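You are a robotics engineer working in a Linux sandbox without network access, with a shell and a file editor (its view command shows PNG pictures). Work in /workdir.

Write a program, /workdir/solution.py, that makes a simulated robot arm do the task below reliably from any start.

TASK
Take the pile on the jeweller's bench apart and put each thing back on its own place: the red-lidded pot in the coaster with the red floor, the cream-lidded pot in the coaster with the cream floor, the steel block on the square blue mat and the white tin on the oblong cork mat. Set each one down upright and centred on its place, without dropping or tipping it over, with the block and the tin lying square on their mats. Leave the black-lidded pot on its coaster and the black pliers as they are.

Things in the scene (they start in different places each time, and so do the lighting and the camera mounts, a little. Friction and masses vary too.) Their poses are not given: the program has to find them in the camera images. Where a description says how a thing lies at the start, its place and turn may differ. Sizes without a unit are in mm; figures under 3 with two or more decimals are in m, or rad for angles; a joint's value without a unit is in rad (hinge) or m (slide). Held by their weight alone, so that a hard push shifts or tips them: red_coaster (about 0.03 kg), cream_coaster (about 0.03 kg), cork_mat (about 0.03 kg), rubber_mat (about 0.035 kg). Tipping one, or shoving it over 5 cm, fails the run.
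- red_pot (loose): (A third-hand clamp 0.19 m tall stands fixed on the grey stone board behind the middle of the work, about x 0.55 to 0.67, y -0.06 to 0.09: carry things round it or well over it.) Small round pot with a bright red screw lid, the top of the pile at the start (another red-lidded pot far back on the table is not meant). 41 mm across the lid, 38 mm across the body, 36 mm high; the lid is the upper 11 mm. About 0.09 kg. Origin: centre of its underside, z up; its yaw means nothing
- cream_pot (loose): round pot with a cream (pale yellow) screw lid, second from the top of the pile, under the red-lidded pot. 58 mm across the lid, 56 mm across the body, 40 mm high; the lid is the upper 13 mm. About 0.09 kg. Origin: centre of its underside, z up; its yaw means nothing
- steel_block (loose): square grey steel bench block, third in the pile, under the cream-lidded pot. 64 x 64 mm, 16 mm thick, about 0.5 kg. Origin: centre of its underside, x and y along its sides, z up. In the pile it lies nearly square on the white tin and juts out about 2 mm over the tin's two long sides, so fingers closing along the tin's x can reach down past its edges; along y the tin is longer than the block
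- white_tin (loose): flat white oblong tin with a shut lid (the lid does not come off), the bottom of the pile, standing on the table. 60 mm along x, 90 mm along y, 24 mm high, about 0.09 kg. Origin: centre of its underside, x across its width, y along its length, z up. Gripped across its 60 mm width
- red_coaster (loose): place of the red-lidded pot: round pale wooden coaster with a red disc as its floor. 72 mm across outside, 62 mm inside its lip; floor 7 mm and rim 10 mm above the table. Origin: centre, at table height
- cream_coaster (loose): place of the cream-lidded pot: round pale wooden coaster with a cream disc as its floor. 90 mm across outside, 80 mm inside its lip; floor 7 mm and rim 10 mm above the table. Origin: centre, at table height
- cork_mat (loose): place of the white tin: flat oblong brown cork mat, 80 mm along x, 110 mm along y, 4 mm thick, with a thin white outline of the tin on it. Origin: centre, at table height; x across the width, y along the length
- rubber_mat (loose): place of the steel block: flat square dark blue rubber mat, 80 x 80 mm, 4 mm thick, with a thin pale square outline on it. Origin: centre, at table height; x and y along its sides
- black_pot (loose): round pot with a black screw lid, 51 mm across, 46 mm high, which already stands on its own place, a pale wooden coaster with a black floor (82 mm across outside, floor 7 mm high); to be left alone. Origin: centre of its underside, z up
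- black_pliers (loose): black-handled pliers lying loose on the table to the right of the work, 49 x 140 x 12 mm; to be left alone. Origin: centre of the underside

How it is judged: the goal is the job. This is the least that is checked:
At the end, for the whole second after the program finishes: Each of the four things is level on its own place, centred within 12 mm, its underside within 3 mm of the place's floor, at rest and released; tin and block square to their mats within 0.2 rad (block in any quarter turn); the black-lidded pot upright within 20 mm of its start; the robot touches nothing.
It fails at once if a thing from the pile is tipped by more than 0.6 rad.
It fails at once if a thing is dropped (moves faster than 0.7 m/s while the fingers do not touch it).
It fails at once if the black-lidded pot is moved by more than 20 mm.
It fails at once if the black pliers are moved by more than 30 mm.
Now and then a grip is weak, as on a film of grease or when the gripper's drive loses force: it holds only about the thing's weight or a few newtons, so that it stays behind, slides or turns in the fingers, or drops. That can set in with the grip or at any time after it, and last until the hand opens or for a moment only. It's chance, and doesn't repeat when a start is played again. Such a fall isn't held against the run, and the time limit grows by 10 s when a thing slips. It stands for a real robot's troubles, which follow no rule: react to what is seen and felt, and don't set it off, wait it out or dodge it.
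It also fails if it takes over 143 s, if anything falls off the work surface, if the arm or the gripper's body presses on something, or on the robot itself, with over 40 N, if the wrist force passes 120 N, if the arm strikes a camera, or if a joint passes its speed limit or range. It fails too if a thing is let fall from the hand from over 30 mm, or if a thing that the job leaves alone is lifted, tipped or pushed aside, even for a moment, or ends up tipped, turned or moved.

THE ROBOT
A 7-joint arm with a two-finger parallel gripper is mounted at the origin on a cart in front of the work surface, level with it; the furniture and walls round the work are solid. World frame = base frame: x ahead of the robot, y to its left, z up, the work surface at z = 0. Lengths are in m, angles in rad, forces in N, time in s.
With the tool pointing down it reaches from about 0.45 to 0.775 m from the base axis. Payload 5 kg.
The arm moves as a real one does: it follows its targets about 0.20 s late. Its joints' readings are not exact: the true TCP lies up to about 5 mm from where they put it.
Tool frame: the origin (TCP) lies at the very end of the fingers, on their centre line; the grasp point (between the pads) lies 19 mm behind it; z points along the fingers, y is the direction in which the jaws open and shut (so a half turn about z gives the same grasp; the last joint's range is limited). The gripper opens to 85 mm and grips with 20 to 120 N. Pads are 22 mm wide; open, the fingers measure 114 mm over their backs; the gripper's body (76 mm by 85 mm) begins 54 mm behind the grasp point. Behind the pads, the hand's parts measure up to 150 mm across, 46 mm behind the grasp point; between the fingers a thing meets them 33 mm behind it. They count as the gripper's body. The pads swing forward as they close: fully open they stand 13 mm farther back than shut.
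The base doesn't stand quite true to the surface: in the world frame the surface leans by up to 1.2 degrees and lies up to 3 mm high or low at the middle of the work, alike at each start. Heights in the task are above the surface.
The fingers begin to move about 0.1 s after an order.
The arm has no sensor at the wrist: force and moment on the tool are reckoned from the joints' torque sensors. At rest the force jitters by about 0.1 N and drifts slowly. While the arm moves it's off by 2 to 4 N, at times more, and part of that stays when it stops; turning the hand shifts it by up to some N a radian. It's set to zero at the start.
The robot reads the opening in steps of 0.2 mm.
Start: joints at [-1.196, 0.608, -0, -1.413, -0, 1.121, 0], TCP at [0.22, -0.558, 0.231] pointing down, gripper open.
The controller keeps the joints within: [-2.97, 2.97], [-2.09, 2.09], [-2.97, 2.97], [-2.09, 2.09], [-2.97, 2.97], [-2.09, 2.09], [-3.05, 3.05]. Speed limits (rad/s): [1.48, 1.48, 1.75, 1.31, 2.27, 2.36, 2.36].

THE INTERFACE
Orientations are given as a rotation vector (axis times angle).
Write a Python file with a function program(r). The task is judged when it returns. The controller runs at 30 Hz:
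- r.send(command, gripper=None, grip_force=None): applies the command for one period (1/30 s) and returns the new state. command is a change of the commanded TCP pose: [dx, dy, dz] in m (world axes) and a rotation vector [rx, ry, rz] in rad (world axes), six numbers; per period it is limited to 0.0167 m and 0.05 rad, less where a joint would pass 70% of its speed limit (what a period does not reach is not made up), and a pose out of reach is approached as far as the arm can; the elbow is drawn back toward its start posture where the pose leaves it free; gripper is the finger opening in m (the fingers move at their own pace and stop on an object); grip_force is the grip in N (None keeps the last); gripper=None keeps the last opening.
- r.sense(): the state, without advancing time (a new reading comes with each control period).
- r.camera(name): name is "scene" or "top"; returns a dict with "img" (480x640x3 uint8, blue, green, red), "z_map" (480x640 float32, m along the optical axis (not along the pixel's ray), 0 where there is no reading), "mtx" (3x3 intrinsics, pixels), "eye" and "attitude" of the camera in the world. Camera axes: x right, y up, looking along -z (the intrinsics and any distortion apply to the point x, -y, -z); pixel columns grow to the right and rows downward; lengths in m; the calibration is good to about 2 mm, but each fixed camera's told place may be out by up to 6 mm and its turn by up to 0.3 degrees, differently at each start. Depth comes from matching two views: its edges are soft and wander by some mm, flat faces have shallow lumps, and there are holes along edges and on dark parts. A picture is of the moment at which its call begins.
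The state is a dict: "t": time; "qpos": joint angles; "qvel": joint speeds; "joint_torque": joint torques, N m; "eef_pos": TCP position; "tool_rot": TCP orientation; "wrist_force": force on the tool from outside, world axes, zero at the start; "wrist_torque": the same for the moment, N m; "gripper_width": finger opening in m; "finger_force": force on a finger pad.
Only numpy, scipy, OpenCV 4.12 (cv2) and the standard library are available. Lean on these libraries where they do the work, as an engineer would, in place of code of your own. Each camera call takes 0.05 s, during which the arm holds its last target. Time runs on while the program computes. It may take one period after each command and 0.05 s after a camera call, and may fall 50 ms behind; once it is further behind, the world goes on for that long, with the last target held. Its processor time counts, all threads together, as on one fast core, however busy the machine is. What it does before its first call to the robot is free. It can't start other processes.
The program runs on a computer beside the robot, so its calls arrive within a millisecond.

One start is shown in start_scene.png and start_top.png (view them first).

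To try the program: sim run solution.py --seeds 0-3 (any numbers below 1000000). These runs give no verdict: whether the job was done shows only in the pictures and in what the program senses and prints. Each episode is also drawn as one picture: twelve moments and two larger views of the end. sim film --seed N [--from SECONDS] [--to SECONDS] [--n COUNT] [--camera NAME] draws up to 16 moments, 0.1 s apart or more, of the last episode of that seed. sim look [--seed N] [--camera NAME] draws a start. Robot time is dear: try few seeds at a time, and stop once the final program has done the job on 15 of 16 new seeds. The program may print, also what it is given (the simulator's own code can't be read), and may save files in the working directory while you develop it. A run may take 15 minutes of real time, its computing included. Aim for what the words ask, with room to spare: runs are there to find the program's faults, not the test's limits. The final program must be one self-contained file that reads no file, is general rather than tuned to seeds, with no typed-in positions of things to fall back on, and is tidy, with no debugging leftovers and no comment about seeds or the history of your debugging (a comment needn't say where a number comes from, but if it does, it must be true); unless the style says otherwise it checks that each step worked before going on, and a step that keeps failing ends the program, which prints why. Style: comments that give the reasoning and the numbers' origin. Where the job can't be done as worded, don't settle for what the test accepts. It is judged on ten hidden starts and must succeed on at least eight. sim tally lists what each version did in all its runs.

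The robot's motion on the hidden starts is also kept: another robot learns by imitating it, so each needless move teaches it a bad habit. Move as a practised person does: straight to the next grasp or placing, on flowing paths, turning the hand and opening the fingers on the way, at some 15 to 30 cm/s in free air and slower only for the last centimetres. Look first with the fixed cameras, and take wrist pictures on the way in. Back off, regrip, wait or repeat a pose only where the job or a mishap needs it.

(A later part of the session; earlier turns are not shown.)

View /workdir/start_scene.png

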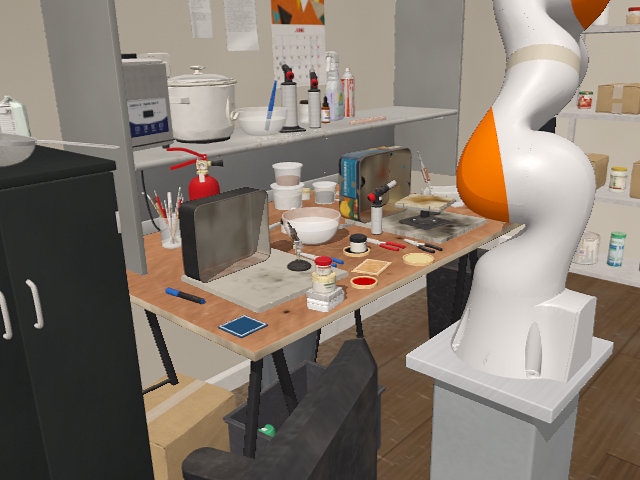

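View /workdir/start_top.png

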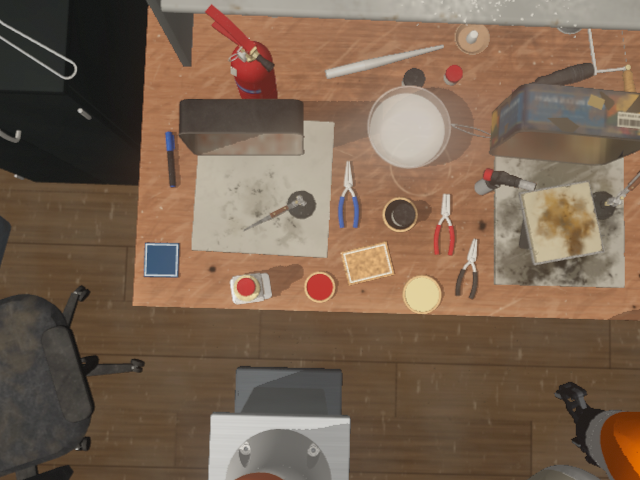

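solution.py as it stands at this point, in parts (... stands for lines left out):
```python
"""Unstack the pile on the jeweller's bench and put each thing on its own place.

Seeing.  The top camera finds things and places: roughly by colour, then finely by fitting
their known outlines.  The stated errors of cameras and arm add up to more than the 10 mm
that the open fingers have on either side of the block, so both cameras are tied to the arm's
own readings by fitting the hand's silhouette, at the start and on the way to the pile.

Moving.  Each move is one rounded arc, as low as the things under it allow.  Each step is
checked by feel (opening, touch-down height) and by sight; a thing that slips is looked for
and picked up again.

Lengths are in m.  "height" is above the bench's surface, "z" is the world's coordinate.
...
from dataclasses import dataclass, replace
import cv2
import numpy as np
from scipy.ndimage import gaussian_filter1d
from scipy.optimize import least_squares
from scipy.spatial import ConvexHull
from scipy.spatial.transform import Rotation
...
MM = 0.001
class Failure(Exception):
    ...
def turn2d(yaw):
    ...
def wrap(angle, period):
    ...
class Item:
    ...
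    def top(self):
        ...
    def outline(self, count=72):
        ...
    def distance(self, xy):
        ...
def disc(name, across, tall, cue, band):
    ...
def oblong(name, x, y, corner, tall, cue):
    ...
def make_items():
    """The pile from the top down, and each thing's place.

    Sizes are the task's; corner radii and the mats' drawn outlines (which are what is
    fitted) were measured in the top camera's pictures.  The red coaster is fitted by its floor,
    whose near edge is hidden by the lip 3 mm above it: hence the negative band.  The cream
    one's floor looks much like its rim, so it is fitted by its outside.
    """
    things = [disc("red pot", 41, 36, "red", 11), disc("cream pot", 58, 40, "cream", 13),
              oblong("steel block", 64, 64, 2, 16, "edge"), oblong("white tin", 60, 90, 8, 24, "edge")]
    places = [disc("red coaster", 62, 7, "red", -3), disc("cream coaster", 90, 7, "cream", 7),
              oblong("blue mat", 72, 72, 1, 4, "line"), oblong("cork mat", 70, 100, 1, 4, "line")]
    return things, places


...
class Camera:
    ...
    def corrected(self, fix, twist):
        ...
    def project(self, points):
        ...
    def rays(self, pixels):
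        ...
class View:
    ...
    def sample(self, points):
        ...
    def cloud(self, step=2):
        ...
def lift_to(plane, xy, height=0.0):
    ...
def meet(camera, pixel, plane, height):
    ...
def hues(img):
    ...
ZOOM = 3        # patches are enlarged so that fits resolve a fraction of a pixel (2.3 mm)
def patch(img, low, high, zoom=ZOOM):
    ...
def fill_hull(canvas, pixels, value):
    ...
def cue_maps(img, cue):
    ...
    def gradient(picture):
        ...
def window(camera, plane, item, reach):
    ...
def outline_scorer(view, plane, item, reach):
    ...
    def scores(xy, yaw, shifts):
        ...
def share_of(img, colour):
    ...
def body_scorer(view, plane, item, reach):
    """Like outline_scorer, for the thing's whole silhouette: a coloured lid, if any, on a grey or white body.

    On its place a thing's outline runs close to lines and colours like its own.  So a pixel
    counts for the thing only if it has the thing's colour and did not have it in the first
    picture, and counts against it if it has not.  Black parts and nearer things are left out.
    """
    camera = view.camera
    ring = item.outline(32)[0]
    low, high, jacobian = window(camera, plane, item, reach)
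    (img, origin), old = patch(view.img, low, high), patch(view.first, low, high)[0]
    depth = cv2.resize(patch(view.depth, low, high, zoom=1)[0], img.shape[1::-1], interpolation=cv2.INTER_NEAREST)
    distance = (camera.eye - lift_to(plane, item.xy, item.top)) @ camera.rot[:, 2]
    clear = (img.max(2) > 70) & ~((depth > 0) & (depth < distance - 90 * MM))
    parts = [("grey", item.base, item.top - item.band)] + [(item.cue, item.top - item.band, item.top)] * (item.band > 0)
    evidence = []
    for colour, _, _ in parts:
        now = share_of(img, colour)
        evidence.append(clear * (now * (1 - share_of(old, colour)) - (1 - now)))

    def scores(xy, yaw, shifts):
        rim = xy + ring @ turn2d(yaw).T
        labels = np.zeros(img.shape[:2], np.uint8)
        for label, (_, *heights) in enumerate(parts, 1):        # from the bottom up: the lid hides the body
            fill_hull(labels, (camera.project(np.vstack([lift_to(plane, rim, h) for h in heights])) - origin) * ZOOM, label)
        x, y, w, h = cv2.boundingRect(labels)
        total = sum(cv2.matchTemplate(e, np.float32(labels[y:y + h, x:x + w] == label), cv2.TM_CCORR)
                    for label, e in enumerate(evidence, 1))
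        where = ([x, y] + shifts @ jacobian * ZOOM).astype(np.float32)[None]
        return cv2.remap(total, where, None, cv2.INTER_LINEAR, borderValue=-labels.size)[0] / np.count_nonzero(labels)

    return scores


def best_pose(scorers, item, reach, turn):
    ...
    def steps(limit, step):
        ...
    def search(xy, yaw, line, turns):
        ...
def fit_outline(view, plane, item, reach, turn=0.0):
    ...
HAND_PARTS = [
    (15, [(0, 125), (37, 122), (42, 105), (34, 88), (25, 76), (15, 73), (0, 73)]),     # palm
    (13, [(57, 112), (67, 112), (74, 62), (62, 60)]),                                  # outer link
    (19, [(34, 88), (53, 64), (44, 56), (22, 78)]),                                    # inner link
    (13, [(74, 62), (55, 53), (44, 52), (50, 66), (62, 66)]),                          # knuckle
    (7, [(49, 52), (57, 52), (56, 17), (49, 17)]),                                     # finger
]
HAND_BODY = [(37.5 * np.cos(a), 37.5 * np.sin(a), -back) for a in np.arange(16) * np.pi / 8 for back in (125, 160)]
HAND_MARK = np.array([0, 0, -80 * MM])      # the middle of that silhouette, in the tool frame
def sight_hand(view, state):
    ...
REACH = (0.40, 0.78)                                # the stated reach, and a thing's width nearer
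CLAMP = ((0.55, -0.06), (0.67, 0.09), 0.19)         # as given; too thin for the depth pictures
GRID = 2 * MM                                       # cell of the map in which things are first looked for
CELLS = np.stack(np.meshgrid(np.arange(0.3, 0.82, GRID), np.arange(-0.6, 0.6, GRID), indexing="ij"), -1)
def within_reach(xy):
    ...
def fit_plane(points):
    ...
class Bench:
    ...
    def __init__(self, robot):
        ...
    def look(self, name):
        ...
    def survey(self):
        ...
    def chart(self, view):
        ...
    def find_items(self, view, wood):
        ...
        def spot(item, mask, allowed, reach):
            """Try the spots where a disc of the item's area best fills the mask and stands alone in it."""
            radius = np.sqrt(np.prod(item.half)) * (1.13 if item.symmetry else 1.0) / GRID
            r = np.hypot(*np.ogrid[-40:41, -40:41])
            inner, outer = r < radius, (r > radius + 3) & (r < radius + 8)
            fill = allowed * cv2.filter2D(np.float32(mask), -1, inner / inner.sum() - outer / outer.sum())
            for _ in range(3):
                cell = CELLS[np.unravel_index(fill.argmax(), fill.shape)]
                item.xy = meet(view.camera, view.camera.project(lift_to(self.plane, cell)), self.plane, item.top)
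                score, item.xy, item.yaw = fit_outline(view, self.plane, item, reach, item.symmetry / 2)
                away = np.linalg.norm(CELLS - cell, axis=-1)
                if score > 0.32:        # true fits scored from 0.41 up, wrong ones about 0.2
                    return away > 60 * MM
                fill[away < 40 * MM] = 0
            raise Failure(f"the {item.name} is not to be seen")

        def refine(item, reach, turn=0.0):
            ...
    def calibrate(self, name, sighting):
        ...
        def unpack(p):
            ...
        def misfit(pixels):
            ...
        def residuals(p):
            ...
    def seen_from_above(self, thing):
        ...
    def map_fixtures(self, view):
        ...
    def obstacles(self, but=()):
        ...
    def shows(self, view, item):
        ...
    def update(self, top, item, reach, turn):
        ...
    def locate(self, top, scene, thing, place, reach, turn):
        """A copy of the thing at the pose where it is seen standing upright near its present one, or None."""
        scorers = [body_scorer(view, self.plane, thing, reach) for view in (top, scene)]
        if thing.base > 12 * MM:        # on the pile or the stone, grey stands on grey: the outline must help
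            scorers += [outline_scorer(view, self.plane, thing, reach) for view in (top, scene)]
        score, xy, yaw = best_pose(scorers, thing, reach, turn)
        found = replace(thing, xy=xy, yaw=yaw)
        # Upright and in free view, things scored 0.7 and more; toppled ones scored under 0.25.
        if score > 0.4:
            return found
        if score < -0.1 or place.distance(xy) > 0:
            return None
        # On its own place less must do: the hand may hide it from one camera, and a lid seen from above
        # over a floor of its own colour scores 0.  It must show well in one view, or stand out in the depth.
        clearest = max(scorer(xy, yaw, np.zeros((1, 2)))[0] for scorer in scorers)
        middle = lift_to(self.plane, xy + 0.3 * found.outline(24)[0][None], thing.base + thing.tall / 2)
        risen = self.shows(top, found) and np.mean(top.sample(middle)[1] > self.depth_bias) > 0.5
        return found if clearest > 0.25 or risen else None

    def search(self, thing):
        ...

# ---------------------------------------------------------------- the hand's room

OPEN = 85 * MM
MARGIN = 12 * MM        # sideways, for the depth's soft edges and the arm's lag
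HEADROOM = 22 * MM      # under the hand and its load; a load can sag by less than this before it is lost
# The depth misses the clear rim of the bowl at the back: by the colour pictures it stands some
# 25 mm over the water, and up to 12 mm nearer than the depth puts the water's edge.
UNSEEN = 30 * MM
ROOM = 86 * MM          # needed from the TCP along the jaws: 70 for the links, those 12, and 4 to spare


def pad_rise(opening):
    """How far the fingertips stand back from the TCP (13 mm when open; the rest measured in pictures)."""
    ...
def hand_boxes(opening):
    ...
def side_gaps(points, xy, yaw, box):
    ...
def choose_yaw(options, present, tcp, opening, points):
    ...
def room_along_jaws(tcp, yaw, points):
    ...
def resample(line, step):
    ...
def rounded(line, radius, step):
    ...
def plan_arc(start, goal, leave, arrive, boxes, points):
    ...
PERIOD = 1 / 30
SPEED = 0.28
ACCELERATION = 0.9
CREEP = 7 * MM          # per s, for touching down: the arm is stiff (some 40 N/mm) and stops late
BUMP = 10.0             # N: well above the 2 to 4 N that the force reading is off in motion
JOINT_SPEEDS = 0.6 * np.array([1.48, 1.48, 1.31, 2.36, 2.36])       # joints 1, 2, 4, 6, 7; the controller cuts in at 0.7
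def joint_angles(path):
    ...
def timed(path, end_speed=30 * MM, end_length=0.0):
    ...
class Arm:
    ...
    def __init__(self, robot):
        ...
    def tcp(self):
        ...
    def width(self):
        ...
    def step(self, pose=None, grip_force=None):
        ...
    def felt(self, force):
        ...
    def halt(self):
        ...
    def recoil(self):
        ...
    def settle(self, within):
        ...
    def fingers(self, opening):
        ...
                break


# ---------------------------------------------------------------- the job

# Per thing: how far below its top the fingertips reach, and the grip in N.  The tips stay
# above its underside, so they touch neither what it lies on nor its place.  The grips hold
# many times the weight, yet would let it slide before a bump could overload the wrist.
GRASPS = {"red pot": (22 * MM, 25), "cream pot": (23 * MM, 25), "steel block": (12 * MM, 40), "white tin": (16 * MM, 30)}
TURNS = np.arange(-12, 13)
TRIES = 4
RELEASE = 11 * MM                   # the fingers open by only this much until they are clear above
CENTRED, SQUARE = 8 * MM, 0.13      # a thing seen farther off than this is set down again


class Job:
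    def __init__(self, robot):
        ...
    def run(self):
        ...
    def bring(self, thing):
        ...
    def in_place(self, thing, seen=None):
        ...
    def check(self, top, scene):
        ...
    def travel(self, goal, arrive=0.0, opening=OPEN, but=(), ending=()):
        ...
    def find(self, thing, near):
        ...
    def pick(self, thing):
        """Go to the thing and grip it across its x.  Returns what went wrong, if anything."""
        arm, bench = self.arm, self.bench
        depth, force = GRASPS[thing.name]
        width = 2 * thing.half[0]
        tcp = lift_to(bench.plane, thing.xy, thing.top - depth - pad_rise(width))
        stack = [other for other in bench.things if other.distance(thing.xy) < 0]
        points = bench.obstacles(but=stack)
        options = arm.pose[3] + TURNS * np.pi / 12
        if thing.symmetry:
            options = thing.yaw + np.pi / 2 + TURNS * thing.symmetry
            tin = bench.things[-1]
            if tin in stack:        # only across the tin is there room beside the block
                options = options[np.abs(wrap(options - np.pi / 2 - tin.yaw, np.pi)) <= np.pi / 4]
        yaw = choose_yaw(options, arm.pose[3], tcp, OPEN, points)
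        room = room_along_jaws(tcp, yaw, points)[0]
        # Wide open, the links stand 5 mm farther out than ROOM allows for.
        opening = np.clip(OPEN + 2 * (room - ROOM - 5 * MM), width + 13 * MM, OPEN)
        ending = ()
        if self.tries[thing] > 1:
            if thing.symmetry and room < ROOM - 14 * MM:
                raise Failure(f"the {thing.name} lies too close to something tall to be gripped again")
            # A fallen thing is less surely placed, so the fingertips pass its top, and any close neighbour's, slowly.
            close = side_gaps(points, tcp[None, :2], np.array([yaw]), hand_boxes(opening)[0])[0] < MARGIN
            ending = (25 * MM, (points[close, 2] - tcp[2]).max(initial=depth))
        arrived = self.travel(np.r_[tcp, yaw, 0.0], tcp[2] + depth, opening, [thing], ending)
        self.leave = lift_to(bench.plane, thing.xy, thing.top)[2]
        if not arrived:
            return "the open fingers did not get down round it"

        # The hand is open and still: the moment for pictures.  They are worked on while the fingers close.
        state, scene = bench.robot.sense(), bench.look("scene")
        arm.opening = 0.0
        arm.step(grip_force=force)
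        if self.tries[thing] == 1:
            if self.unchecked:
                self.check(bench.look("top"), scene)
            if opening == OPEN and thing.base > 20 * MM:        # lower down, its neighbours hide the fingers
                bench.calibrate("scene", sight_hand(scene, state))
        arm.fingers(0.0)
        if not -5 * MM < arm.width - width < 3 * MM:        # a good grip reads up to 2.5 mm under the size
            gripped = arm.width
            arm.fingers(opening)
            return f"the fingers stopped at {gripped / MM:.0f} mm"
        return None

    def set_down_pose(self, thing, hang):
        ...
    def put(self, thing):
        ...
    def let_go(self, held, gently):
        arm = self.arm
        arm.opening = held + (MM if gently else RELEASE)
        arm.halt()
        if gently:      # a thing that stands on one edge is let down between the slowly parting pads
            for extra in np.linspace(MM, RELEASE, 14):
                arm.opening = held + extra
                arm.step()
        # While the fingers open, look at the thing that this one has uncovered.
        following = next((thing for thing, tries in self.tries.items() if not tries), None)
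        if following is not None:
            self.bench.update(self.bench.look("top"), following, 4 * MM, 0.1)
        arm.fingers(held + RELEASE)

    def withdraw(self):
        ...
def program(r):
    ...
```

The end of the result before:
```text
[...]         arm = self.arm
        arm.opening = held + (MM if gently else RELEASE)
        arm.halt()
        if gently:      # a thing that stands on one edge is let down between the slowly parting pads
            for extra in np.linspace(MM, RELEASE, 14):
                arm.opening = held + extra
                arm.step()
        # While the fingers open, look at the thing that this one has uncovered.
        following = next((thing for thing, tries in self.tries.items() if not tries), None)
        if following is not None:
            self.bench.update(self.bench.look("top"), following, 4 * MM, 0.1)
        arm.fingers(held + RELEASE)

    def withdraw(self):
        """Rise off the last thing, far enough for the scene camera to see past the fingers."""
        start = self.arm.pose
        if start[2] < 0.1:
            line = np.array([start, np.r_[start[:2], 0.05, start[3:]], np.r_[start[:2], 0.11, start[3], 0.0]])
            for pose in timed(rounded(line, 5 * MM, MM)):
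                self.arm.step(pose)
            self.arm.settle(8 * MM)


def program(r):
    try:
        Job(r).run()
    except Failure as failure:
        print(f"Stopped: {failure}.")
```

```bash
cd /workdir; python3 - <<'E'
s=open('p1.py').read()
s=s.replace("at the start and on the way to the pile.","at the start pose and at the pile.")
s=s.replace("fitted) were measured in the top camera's pictures.  The red coaster is fitted by its floor,","fitted) were judged from the top camera's pictures.  The red coaster is fitted by its floor,")
s=s.replace("""            fill_hull(labels, (camera.project(np.vstack([lift_to(plane, rim, h) for h in heights])) - origin) * ZOOM, label)
""","""            solid = np.vstack([lift_to(plane, rim, height) for height in heights])
            fill_hull(labels, (camera.project(solid) - origin) * ZOOM, label)
""")
s=s.replace("""    parts = [("grey", item.base, item.top - item.band)] + [(item.cue, item.top - item.band, item.top)] * (item.band > 0)
""","""    parts = [("grey", item.base, item.top - item.band)]         # colour, lower and upper height
    if item.band:
        parts.append((item.cue, item.top - item.band, item.top))
""")
open('p1.py','w').write(s)
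s=open('p2.py').read()
s=s.replace("""        ending = ()
        if self.tries[thing] > 1:
            if thing.symmetry and room < ROOM - 14 * MM:
                raise Failure(f"the {thing.name} lies too close to something tall to be gripped again")
            # A fallen thing is less surely placed, so the fingertips pass its top, and any close neighbour's, slowly.
""","""        if self.tries[thing] > 1 and thing.symmetry and room < ROOM - 14 * MM:
            raise Failure(f"the {thing.name} lies too close to something tall to be gripped again")
        ending = ()
        if max(self.tries.values()) > 1:
            # After a fall, poses are less sure: the fingertips pass its top, and any close neighbour's, slowly.
""")
s=s.replace("""            self.bench.update(self.bench.look("top"), following, 4 * MM, 0.1)
""","""            # Sought any wider, the block's faint ends would be confused with the tin's.
            reach = 4 * MM if following.name == "steel block" else 10 * MM
            self.bench.update(self.bench.look("top"), following, reach, 0.15)
""")
s=s.replace("""# many times the weight, yet would let it slide before a bump could overload the wrist.
GRASPS = {"red pot": (22 * MM, 25), "cream pot": (23 * MM, 25), "steel block": (12 * MM, 40), "white tin": (16 * MM, 30)}
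TURNS = np.arange(-12, 13)
""","""# many times the weight, but are kept low so that a hard landing can give in the fingers.
GRASPS = {"red pot": (22 * MM, 25), "cream pot": (23 * MM, 25),
          "steel block": (12 * MM, 40), "white tin": (16 * MM, 30)}
TURNS = np.arange(-12, 13)          # multiples of a turning step, from which the hand's yaw is chosen
""")
s=s.replace("things scored 0.7 and more; toppled ones scored under 0.25.","things score about 0.6 to 0.9; toppled ones under 0.25.")
s=s.replace("true fits scored from 0.41 up, wrong ones about 0.2","true fits score from 0.4 up, wrong ones about 0.2").replace("and up to 12 mm nearer","and up to about 12 mm nearer")
open('p2.py','w').write(s)
E
cat p1.py p2.py | grep -v '^ *LOG(' > solution.py; sed -n '365,785p' solution.py
```

```text
REACH = (0.40, 0.78)                                # the stated reach, and a thing's width nearer
CLAMP = ((0.55, -0.06), (0.67, 0.09), 0.19)         # as given; too thin for the depth pictures
GRID = 2 * MM                                       # cell of the map in which things are first looked for
CELLS = np.stack(np.meshgrid(np.arange(0.3, 0.82, GRID), np.arange(-0.6, 0.6, GRID), indexing="ij"), -1)


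def within_reach(xy):
    radius = np.linalg.norm(xy, axis=-1)
    return (radius > REACH[0]) & (radius < REACH[1]) & (xy[..., 0] > 0.3)


def fit_plane(points):
    """The plane through most of the points."""
    design = np.c_[points[:, :2], np.ones(len(points))]
    return least_squares(lambda p: design @ p - points[:, 2], np.zeros(3), jac=lambda p: design,
                         loss="cauchy", f_scale=4 * MM).x


class Bench:
    """Where the surface, the things and their places are, in the frame of the arm's readings."""

    def __init__(self, robot):
        self.robot = robot
        self.things, self.places = make_items()
        self.place = dict(zip(self.things, self.places))
        self.told, self.cameras = {}, {}        # as the cameras report themselves, and as adjusted
        self.first = {}                         # each camera's picture at the start
        self.hand_sightings = []                # (camera's name, world point, pixel)
        self.marks = []                         # (height, pixel in top, pixel in scene) of the places
        self.unknowns = np.zeros(17)            # see calibrate()
        self.depth_bias = 0.0                   # how much too high the top camera's depth puts the surface
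        self.plane = self.seen_plane = None      # from survey()
        self.fixtures = self.bare = None

    def look(self, name):
        shot = self.robot.camera(name)
        if name not in self.told:
            rot = Rotation.from_rotvec(shot["attitude"]).as_matrix()
            self.told[name] = self.cameras[name] = Camera(np.array(shot["mtx"]), np.array(shot["eye"]), rot)
            self.first[name] = shot["img"]
        return View(self.cameras[name], shot["img"], shot["z_map"], self.first[name])

    def survey(self):
        """Find everything from the start pose, where the arm hides none of the work."""
        state = self.robot.sense()
        top, scene = self.look("top"), self.look("scene")
        points, colours = top.cloud()
        level = within_reach(points[:, :2]) & (np.abs(points[:, 2]) < 30 * MM)
        wood = [np.median(h) for h in hues(colours[level])]
        level &= np.abs(hues(colours)[0] - wood[0]) < 0.1
        self.plane = self.seen_plane = fit_plane(points[level][::4])
        self.unknowns[14:] = self.plane
        self.find_items(top, wood)
        for place in self.places:
            # Seen at a slant, the cameras' errors stretch to some 40 mm along the surface.
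            score, xy, _ = fit_outline(scene, self.plane, place, 45 * MM)
            if score > 0.45:        # else largely hidden behind the pile or the black pot
                self.marks.append((place.top, top.camera.project(lift_to(self.plane, place.xy, place.top)),
                                   scene.camera.project(lift_to(self.plane, xy, place.top))))
        self.calibrate("top", sight_hand(top, state))
        self.map_fixtures(replace(top, camera=self.cameras["top"]))
        # The first pictures serve as background from now on, so the pile is painted over with wood.
        for name, camera in self.cameras.items():
            self.first[name] = self.first[name].copy()
            for thing in self.things:
                ring, normals = thing.outline(32)
                rim = thing.xy + (ring + 3 * MM * normals) @ turn2d(thing.yaw).T
                solid = np.vstack([lift_to(self.plane, rim, h) for h in (thing.base, thing.top + 2 * MM)])
                fill_hull(self.first[name], camera.project(solid), np.median(colours[level], 0).tolist())

    def chart(self, view):
        """Over CELLS as seen from above: colour, and height by the depth."""
        colour, front = view.sample(lift_to(self.plane, CELLS))
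        return colour, cv2.medianBlur(np.nan_to_num(front - np.float32(self.depth_bias)), 5)

    def find_items(self, view, wood):
        """Colour gives each item's rough place, its outline the exact one."""
        colour, height = self.chart(view)
        # Hues count from the wood's, which takes out the colour of the light.
        redder, yellower = (h - w for h, w in zip(hues(colour), wood))
        free = within_reach(CELLS) & (height > -30 * MM)

        def spot(item, mask, allowed, reach):
            """Try the spots where a disc of the item's area best fills the mask and stands alone in it."""
            radius = np.sqrt(np.prod(item.half)) * (1.13 if item.symmetry else 1.0) / GRID
            r = np.hypot(*np.ogrid[-40:41, -40:41])
            inner, outer = r < radius, (r > radius + 3) & (r < radius + 8)
            fill = allowed * cv2.filter2D(np.float32(mask), -1, inner / inner.sum() - outer / outer.sum())
            for _ in range(3):
                cell = CELLS[np.unravel_index(fill.argmax(), fill.shape)]
                item.xy = meet(view.camera, view.camera.project(lift_to(self.plane, cell)), self.plane, item.top)
                score, item.xy, item.yaw = fit_outline(view, self.plane, item, reach, item.symmetry / 2)
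                away = np.linalg.norm(CELLS - cell, axis=-1)
                if score > 0.32:        # true fits score from 0.4 up, wrong ones about 0.2
                    return away > 60 * MM
                fill[away < 40 * MM] = 0
            raise Failure(f"the {item.name} is not to be seen")

        def refine(item, reach, turn=0.0):
            score, item.xy, item.yaw = fit_outline(view, self.plane, item, reach, turn)
            if score < 0.15:
                raise Failure(f"the outline of the {item.name} does not show in the pile")

        red, cream, block, tin = self.things
        for upper, lower in ((block, tin), (cream, block), (red, cream)):
            upper.base = lower.top
        free &= spot(red, redder > 0.25, free & (np.abs(height - red.top) < 35 * MM), 5 * MM)
        cream.xy = red.xy
        refine(cream, 10 * MM)
        tin.xy = cream.xy
        refine(tin, 14 * MM, np.pi / 2)
        # The block's ends barely show on the tin, so it is sought only close to its two neighbours.
        block.xy, block.yaw = (cream.xy + tin.xy) / 2, tin.yaw
        refine(block, 3 * MM, 0.1)

        # The hue limits lie between the values measured for these colours under differing lights.
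        free &= height < 25 * MM
        golden, blue = yellower - redder, redder + yellower < -0.7
        masks = (redder > 0.25, (golden > 0.02) & (redder < -0.15) & (yellower < 0.02) & ~blue & (colour.max(2) > 95),
                 blue, (golden > 0.07) & (yellower > -0.02))
        for place, mask in zip(self.places, masks):
            free &= spot(place, mask, free, (12 if place.symmetry else 5) * MM)

    def calibrate(self, name, sighting):
        """Take in a sighting of the hand: adjust cameras and surface to all that was seen, and move the items along.

        Unknowns: each camera's shift and turn (0..11); a twist of the arm's readings about
        the base's axis (12); the depth's bias (13); the surface (14..16).  Each is divided by
        its likely size, mostly about half the task's bound; a fit is good to half a pixel.
        """
        if sighting is None:
            print(f"the {name} camera does not show the hand clearly; going on with the calibration so far")
        else:
            self.hand_sightings.append((name, *sighting))
        corners = lift_to(self.seen_plane, np.array([(x, y) for x in (0.42, 0.72) for y in (-0.35, 0.35)]))
        in_camera = (corners - self.told["top"].eye) @ self.told["top"].rot
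        spread = np.r_[np.tile([3 * MM] * 3 + [0.002] * 3, 2), 0.007, 6 * MM]

        def unpack(p):
            return {"top": self.told["top"].corrected(p[:6], p[12]),
                    "scene": self.told["scene"].corrected(p[6:12], p[12])}, p[14:]

        def misfit(pixels):
            miss = pixels / 0.5
            return miss / (1 + miss @ miss / 100) ** 0.3        # a wrong fit counts for less

        def residuals(p):
            cameras, plane = unpack(p)
            seen = cameras["top"].eye + in_camera @ cameras["top"].rot.T
            out = [p[:14] / spread, [plane @ [0.5, 0, 1] / (4 * MM)],
                   (seen[:, 2] - lift_to(plane, seen[:, :2], p[13])[:, 2]) / (1.5 * MM)]
            out += [misfit(cameras[by].project(point) - pixel) for by, point, pixel in self.hand_sightings]
            for height, above, aside in self.marks:
                point = lift_to(plane, meet(cameras["top"], above, plane, height), height)
                out.append(misfit(cameras["scene"].project(point) - aside))
            return np.concatenate(out)

        self.unknowns = least_squares(residuals, self.unknowns, x_scale=MM, method="lm", ftol=1e-3).x
        cameras, plane = unpack(self.unknowns)
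        for item in self.things + self.places:
            pixel = self.cameras["top"].project(lift_to(self.plane, item.xy, item.top))
            item.xy = meet(cameras["top"], pixel, plane, item.top)
        self.cameras, self.plane, self.depth_bias = cameras, plane, self.unknowns[13]

    def seen_from_above(self, thing):
        """The thing as chart() shows it: its top thrown onto the surface along the camera's rays."""
        camera = self.cameras["top"]
        return replace(thing, xy=meet(camera, camera.project(lift_to(self.plane, thing.xy, thing.top)), self.plane, 0))

    def map_fixtures(self, view):
        """Note whatever stands on the bench apart from the pile: as a chart of heights, and as points (x, y, height)."""
        self.bare = np.maximum(self.chart(view)[1], 0)
        for thing in self.things:
            self.bare[self.seen_from_above(thing).distance(CELLS) < 22 * MM] = 0

        points, _ = view.cloud()
        points[:, 2] -= lift_to(self.plane, points[:, :2], self.depth_bias)[:, 2]
        radius = np.linalg.norm(points[:, :2], axis=1)
        # Under 28 mm the depth's lumps pass for things; nearer than x = 0.38 or above 0.4 is the arm itself.
        points = points[(points[:, 0] > 0.38) & (radius < REACH[1] + 0.1) & (points[:, 2] > 28 * MM)
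                        & (points[:, 2] < 0.4) & (self.things[-1].distance(points[:, :2]) > 22 * MM)]
        points = points[np.argsort(-points[:, 2])]      # keep the highest in each 8 mm square
        points = points[np.unique(np.floor(points[:, :2] / (8 * MM)), axis=0, return_index=True)[1]]
        low, high, tall = CLAMP
        clamp = [(x, y, tall) for x in np.linspace(low[0], high[0], 7) for y in np.linspace(low[1], high[1], 11)]
        self.fixtures = np.vstack([points, clamp])

    def obstacles(self, but=()):
        """World points on the tops of the fixtures and of the things."""
        points = [self.fixtures]
        for thing in self.things:
            if thing not in but:
                ring = thing.xy + thing.outline(24)[0] @ turn2d(thing.yaw).T
                points.append(np.c_[ring, np.full(len(ring), thing.top)])
        points = np.vstack(points)
        return lift_to(self.plane, points[:, :2], points[:, 2])

    def shows(self, view, item):
        """Whether no nearer thing hides the item's top from this view."""
        ring, normals = item.outline(24)
        rim = item.xy + np.stack([ring * 0.5, ring + 3 * MM * normals]) @ turn2d(item.yaw).T
        front = view.sample(lift_to(self.plane, rim, item.top))[1]
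        return np.mean(front > 70 * MM) < 0.1 and np.mean(np.isnan(front)) < 0.6

    def update(self, top, item, reach, turn):
        """Correct the pose of an uncovered item from above, if its outline shows near where it is thought to be."""
        covered = any(t.top > item.top and item.distance(t.xy) < t.half[1] + 5 * MM for t in self.things)
        if not covered and self.shows(top, item):
            score, xy, yaw = fit_outline(top, self.plane, item, reach, turn)
            if score > 0.35:
                item.xy, item.yaw = xy, yaw

    def locate(self, top, scene, thing, place, reach, turn):
        """A copy of the thing at the pose where it is seen standing upright near its present one, or None."""
        scorers = [body_scorer(view, self.plane, thing, reach) for view in (top, scene)]
        if thing.base > 12 * MM:        # on the pile or the stone, grey stands on grey: the outline must help
            scorers += [outline_scorer(view, self.plane, thing, reach) for view in (top, scene)]
        score, xy, yaw = best_pose(scorers, thing, reach, turn)
        found = replace(thing, xy=xy, yaw=yaw)
        # Upright and in free view, things score about 0.6 to 0.9; toppled ones under 0.25.
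        if score > 0.4:
            return found
        if score < -0.1 or place.distance(xy) > 0:
            return None
        # On its own place less must do: the hand may hide it from one camera, and a lid seen from above
        # over a floor of its own colour scores 0.  It must show well in one view, or stand out in the depth.
        clearest = max(scorer(xy, yaw, np.zeros((1, 2)))[0] for scorer in scorers)
        middle = lift_to(self.plane, xy + 0.3 * found.outline(24)[0][None], thing.base + thing.tall / 2)
        risen = self.shows(top, found) and np.mean(top.sample(middle)[1] > self.depth_bias) > 0.5
        return found if clearest > 0.25 or risen else None

    def search(self, thing):
        """Look for a thing that may be anywhere, and set its pose.  False if it is not seen standing upright."""
        top, scene = self.look("top"), self.look("scene")
        # The depth's lumps differ from picture to picture, so three are taken together.
        height = np.median([self.chart(view)[1] for view in (top, self.look("top"), self.look("top"))], 0)
        known = self.bare.copy()
        others = [other for other in self.things if other is not thing]
        for other in others:
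            inside = self.seen_from_above(other).distance(CELLS) < 3 * MM
            known[inside] = np.maximum(known[inside], other.top)
        # The arm, and the rims of tall fixtures, would pass for something new.
        unclear = cv2.dilate(np.uint8((height > 0.15) | (self.bare > 30 * MM)), np.ones((9, 9))) > 0
        extra = np.clip(height - cv2.GaussianBlur(known, (0, 0), 5 * MM / GRID), 0, thing.tall) * ~unclear
        extra = cv2.GaussianBlur(extra, (0, 0), 0.6 * thing.half[0] / GRID) * within_reach(CELLS)

        for _ in range(3):
            peak = np.unravel_index(extra.argmax(), extra.shape)
            if extra[peak] < 0.3 * thing.tall:
                break
            extra[np.linalg.norm(CELLS - CELLS[peak], axis=-1) < 50 * MM] = 0
            pixel = top.camera.project(lift_to(self.plane, CELLS[peak]))
            # It rests on the highest item under its middle, or else on the wood or the 15 mm stone board.
            base = max([15 * MM * (self.bare[peak] > 9 * MM)] + [
                item.top for item in others + self.places
                if item.distance(meet(top.camera, pixel, self.plane, item.top + thing.tall)) < 5 * MM])
            guess = replace(thing, base=base, xy=meet(top.camera, pixel, self.plane, base + thing.tall))
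            found = self.locate(top, scene, guess, self.place[thing], 12 * MM, thing.symmetry / 2)
            if found is not None:
                thing.xy, thing.yaw, thing.base = found.xy, found.yaw, found.base
                for place in self.places:       # in falling it may have pushed one
                    self.update(top, place, 20 * MM, 0.2)
                return True
        return False


# ---------------------------------------------------------------- the hand's room

OPEN = 85 * MM
MARGIN = 12 * MM        # sideways, for the depth's soft edges and the arm's lag
HEADROOM = 22 * MM      # under the hand and its load; a load can sag by less than this before it is lost
# The depth misses the clear rim of the bowl at the back: by the colour pictures it stands some
# 25 mm over the water, and up to about 12 mm nearer than the depth puts the water's edge.
UNSEEN = 30 * MM
ROOM = 86 * MM          # needed from the TCP along the jaws: 70 for the links, those 12, and 4 to spare


def pad_rise(opening):
    """How far the fingertips stand back from the TCP (13 mm when open; the rest measured in pictures)."""
    return np.interp(opening, [0, 0.041, 0.064, OPEN], [0, 1.5 * MM, 6 * MM, 13 * MM])


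def hand_boxes(opening):
    """The hand as boxes (half thickness, half width along the jaws, z of the underside above the TCP)."""
    rise = pad_rise(opening)
    return [(11 * MM, opening / 2 + 15 * MM, rise),                         # fingers
            (20 * MM, max(opening / 2 + 33 * MM, 68 * MM), rise + 40 * MM),     # links
            (38 * MM, 43 * MM, 73 * MM),                                    # body
            (60 * MM, 60 * MM, 165 * MM)]                                   # wrist


def side_gaps(points, xy, yaw, box):
    """Level distances [pose, point] from a box of the hand, at each of several poses, to the points; negative inside."""
    dx, dy = points[:, 0] - xy[:, :1], points[:, 1] - xy[:, 1:]
    cos, sin = np.cos(yaw)[:, None], np.sin(yaw)[:, None]
    across, along = np.abs(dx * cos + dy * sin) - box[0], np.abs(dy * cos - dx * sin) - box[1]
    return np.hypot(np.maximum(across, 0), np.maximum(along, 0)) + np.minimum(np.maximum(across, along), 0)


def choose_yaw(options, present, tcp, opening, points):
    """Of the hand's possible turns at a pose, the nearest that has room and keeps the last joint in range."""
    options = options[np.abs(options - np.arctan2(tcp[1], tcp[0])) < 2.7]
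    cost = np.abs(options - present)
    for box in hand_boxes(opening):
        high = points[points[:, 2] + UNSEEN * (box[2] > 40 * MM) > tcp[2] + box[2]]
        gap = side_gaps(high, np.tile(tcp[:2], (len(options), 1)), options, box).min(1, initial=25 * MM)
        cost -= gap / (10 * MM)         # up to 25 mm, each 10 mm of room is worth a radian's turn
    return options[cost.argmin()]


def room_along_jaws(tcp, yaw, points):
    """How far from the TCP the nearest point lies that the links could meet along the jaws, and on which side (+-1)."""
    across, along = ((points[:, :2] - tcp[:2]) @ turn2d(yaw)).T
    along = along[(np.abs(across) < 25 * MM) & (points[:, 2] + UNSEEN > tcp[2] + 45 * MM)]
    nearest = min(along, key=abs, default=1.0)
    return abs(nearest), np.sign(nearest)


def resample(line, step):
    """Rows at even steps along a polyline whose length lies in its first three columns."""
    run = np.r_[0, np.cumsum(np.linalg.norm(np.diff(line[:, :3], axis=0), axis=1))]
    at = np.linspace(0, run[-1], int(run[-1] / step) + 3)
    return np.stack([np.interp(at, run, column) for column in line.T], 1)


def rounded(line, radius, step):
    """The polyline with its corners rounded off and its ends kept."""
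    line = resample(line, step)
    pad = int(4 * radius / step) + 1
    return gaussian_filter1d(np.pad(line, ((pad, pad), (0, 0)), "reflect", reflect_type="odd"),
                             radius / step, axis=0)[pad:-pad]


def plan_arc(start, goal, leave, arrive, boxes, points):
    """Rows (x, y, z, yaw, lean) from start to goal: upright below z = leave and z = arrive, and clear of the points between.

    Of the straight way and the ways round the clamp's two front corners, the shortest is taken.
    """
    (front, right), (_, left), _ = CLAMP
    bends = sorted([(front - 0.11, right - 0.05), (front - 0.11, left + 0.05)], key=lambda b: abs(b[1] - start[1]))
    bends = [b for b in bends if (b[1] - start[1]) * (b[1] - goal[1]) < 0]
    blend = 18 * MM
    best = None
    for via in [[]] + [[b] for b in bends] + [bends] * (len(bends) == 2):
        track = resample(np.array([(*p[:2], 0) for p in (start, *via, goal)]), 10 * MM)
        # A chord across the bench would pass nearer the base than the arm can fold.
        radius = np.linalg.norm(track, axis=1, keepdims=True)
        track *= np.maximum(1, min(0.44, radius[0, 0], radius[-1, 0]) / radius)
        track = rounded(track, 50 * MM, 10 * MM)[:, :2]
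        run = np.r_[0, np.cumsum(np.linalg.norm(np.diff(track, axis=0), axis=1) + 1e-6)]
        angles = start[3:] + np.outer(0.5 - 0.5 * np.cos(np.pi * run / run[-1]), goal[3:] - start[3:])
        near = points[np.all((points[:, :2] > track.min(0) - 0.11) & (points[:, :2] < track.max(0) + 0.11), axis=1)]
        # The least height anywhere clears the pliers, the coasters and the stone board.
        z = np.full(len(track), 15 * MM + HEADROOM - min(box[2] for box in boxes))
        for box in boxes:
            over = np.where(side_gaps(near, track, angles[:, 0], box) < MARGIN, near[:, 2] + HEADROOM - box[2], 0)
            z = np.maximum(z, over.max(1, initial=0))
        z[0], z[-1] = max(z[0], leave + blend, start[2]), max(z[-1], arrive + blend, goal[2])
        # A string pulled taut over these heights rises and falls once only.
        hull = np.sort(ConvexHull(np.c_[np.r_[run, 0, run[-1]], np.r_[z, -1, -1]], qhull_options="QbB").vertices)[:-2]
        line = np.vstack([start, np.c_[track, np.interp(run, run[hull], z[hull]), angles], goal])
        length = np.linalg.norm(np.diff(line[:, :3], axis=0), axis=1).sum()
        if best is None or length < best[0]:
            best = (length, line)
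    return rounded(best[1], blend, MM)


# ---------------------------------------------------------------- the arm

PERIOD = 1 / 30
SPEED = 0.28
ACCELERATION = 0.9
CREEP = 7 * MM          # per s, for touching down: the arm is stiff (some 40 N/mm) and stops late
BUMP = 10.0             # N: well above the 2 to 4 N that the force reading is off in motion
JOINT_SPEEDS = 0.6 * np.array([1.48, 1.48, 1.31, 2.36, 2.36])       # joints 1, 2, 4, 6, 7; the controller cuts in at 0.7


def joint_angles(path):
    """Roughly, joints 1, 2, 4, 6 and 7 along a path (a KUKA iiwa's link lengths, which fit the start pose)."""
    shoulder_z, upper, fore, hand = 0.36, 0.42, 0.40, 0.30
    yaw, lean = path[:, 3:].T
    wrist = path[:, :3] + hand * np.c_[np.sin(yaw) * np.sin(lean), -np.cos(yaw) * np.sin(lean), np.cos(lean)]
    out, up = np.hypot(wrist[:, 0], wrist[:, 1]), wrist[:, 2] - shoulder_z
    bend = np.arccos(np.clip((out ** 2 + up ** 2 - upper ** 2 - fore ** 2) / (2 * upper * fore), -1, 1))
    shoulder = np.arctan2(out, up) - np.arctan2(fore * np.sin(bend), upper + fore * np.cos(bend))
    base = np.arctan2(wrist[:, 1], wrist[:, 0])
    return np.c_[base, shoulder, bend, shoulder + bend, base - yaw]


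def timed(path, end_speed=30 * MM, end_length=0.0):
    """The path's poses at the controller's rate; its last end_length goes at end_speed."""
    steps = np.diff(path[:, :3], axis=0)
    length = np.linalg.norm(steps, axis=1) + 1e-9
    left = np.cumsum(length[::-1])[::-1] - length / 2
    curvature = np.linalg.norm(np.gradient(steps / length[:, None], axis=0), axis=1) / length
    speed = np.minimum(SPEED, np.sqrt(ACCELERATION / (curvature + 1e-6)))
    speed = np.minimum(speed, length / (np.abs(np.diff(joint_angles(path), axis=0)) / JOINT_SPEEDS + 1e-9).max(1))
    # Slowing with the way left: a load that has sagged in the fingers still lands softly.
    speed = np.minimum(speed, end_speed + 4.5 * np.maximum(left - end_length, 0))
    for order in (range(len(speed)), reversed(range(len(speed)))):
        last = 0.0
        for i in order:
            last = speed[i] = min(speed[i], np.sqrt(last ** 2 + 2 * ACCELERATION * length[i]))
    time = np.r_[0, np.cumsum(length / speed)]
    at = np.arange(1, np.ceil(time[-1] / PERIOD) + 1) * PERIOD
    return np.stack([np.interp(at, time, column) for column in path.T], 1)


class Arm:
    """Keeps count of the commanded pose, since the robot takes only changes of it.

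    A pose is (x, y, z, yaw, lean): the tool points down, but for a lean about its own x.
    """

    def __init__(self, robot):
        self.robot = robot
        self.state = robot.sense()
        self.attitude = Rotation.from_rotvec(self.state["tool_rot"])
        axes = self.attitude.as_matrix()
        self.pose = np.r_[self.state["eef_pos"], np.arctan2(axes[1, 0], axes[0, 0]), 0.0]
        self.opening = OPEN
```

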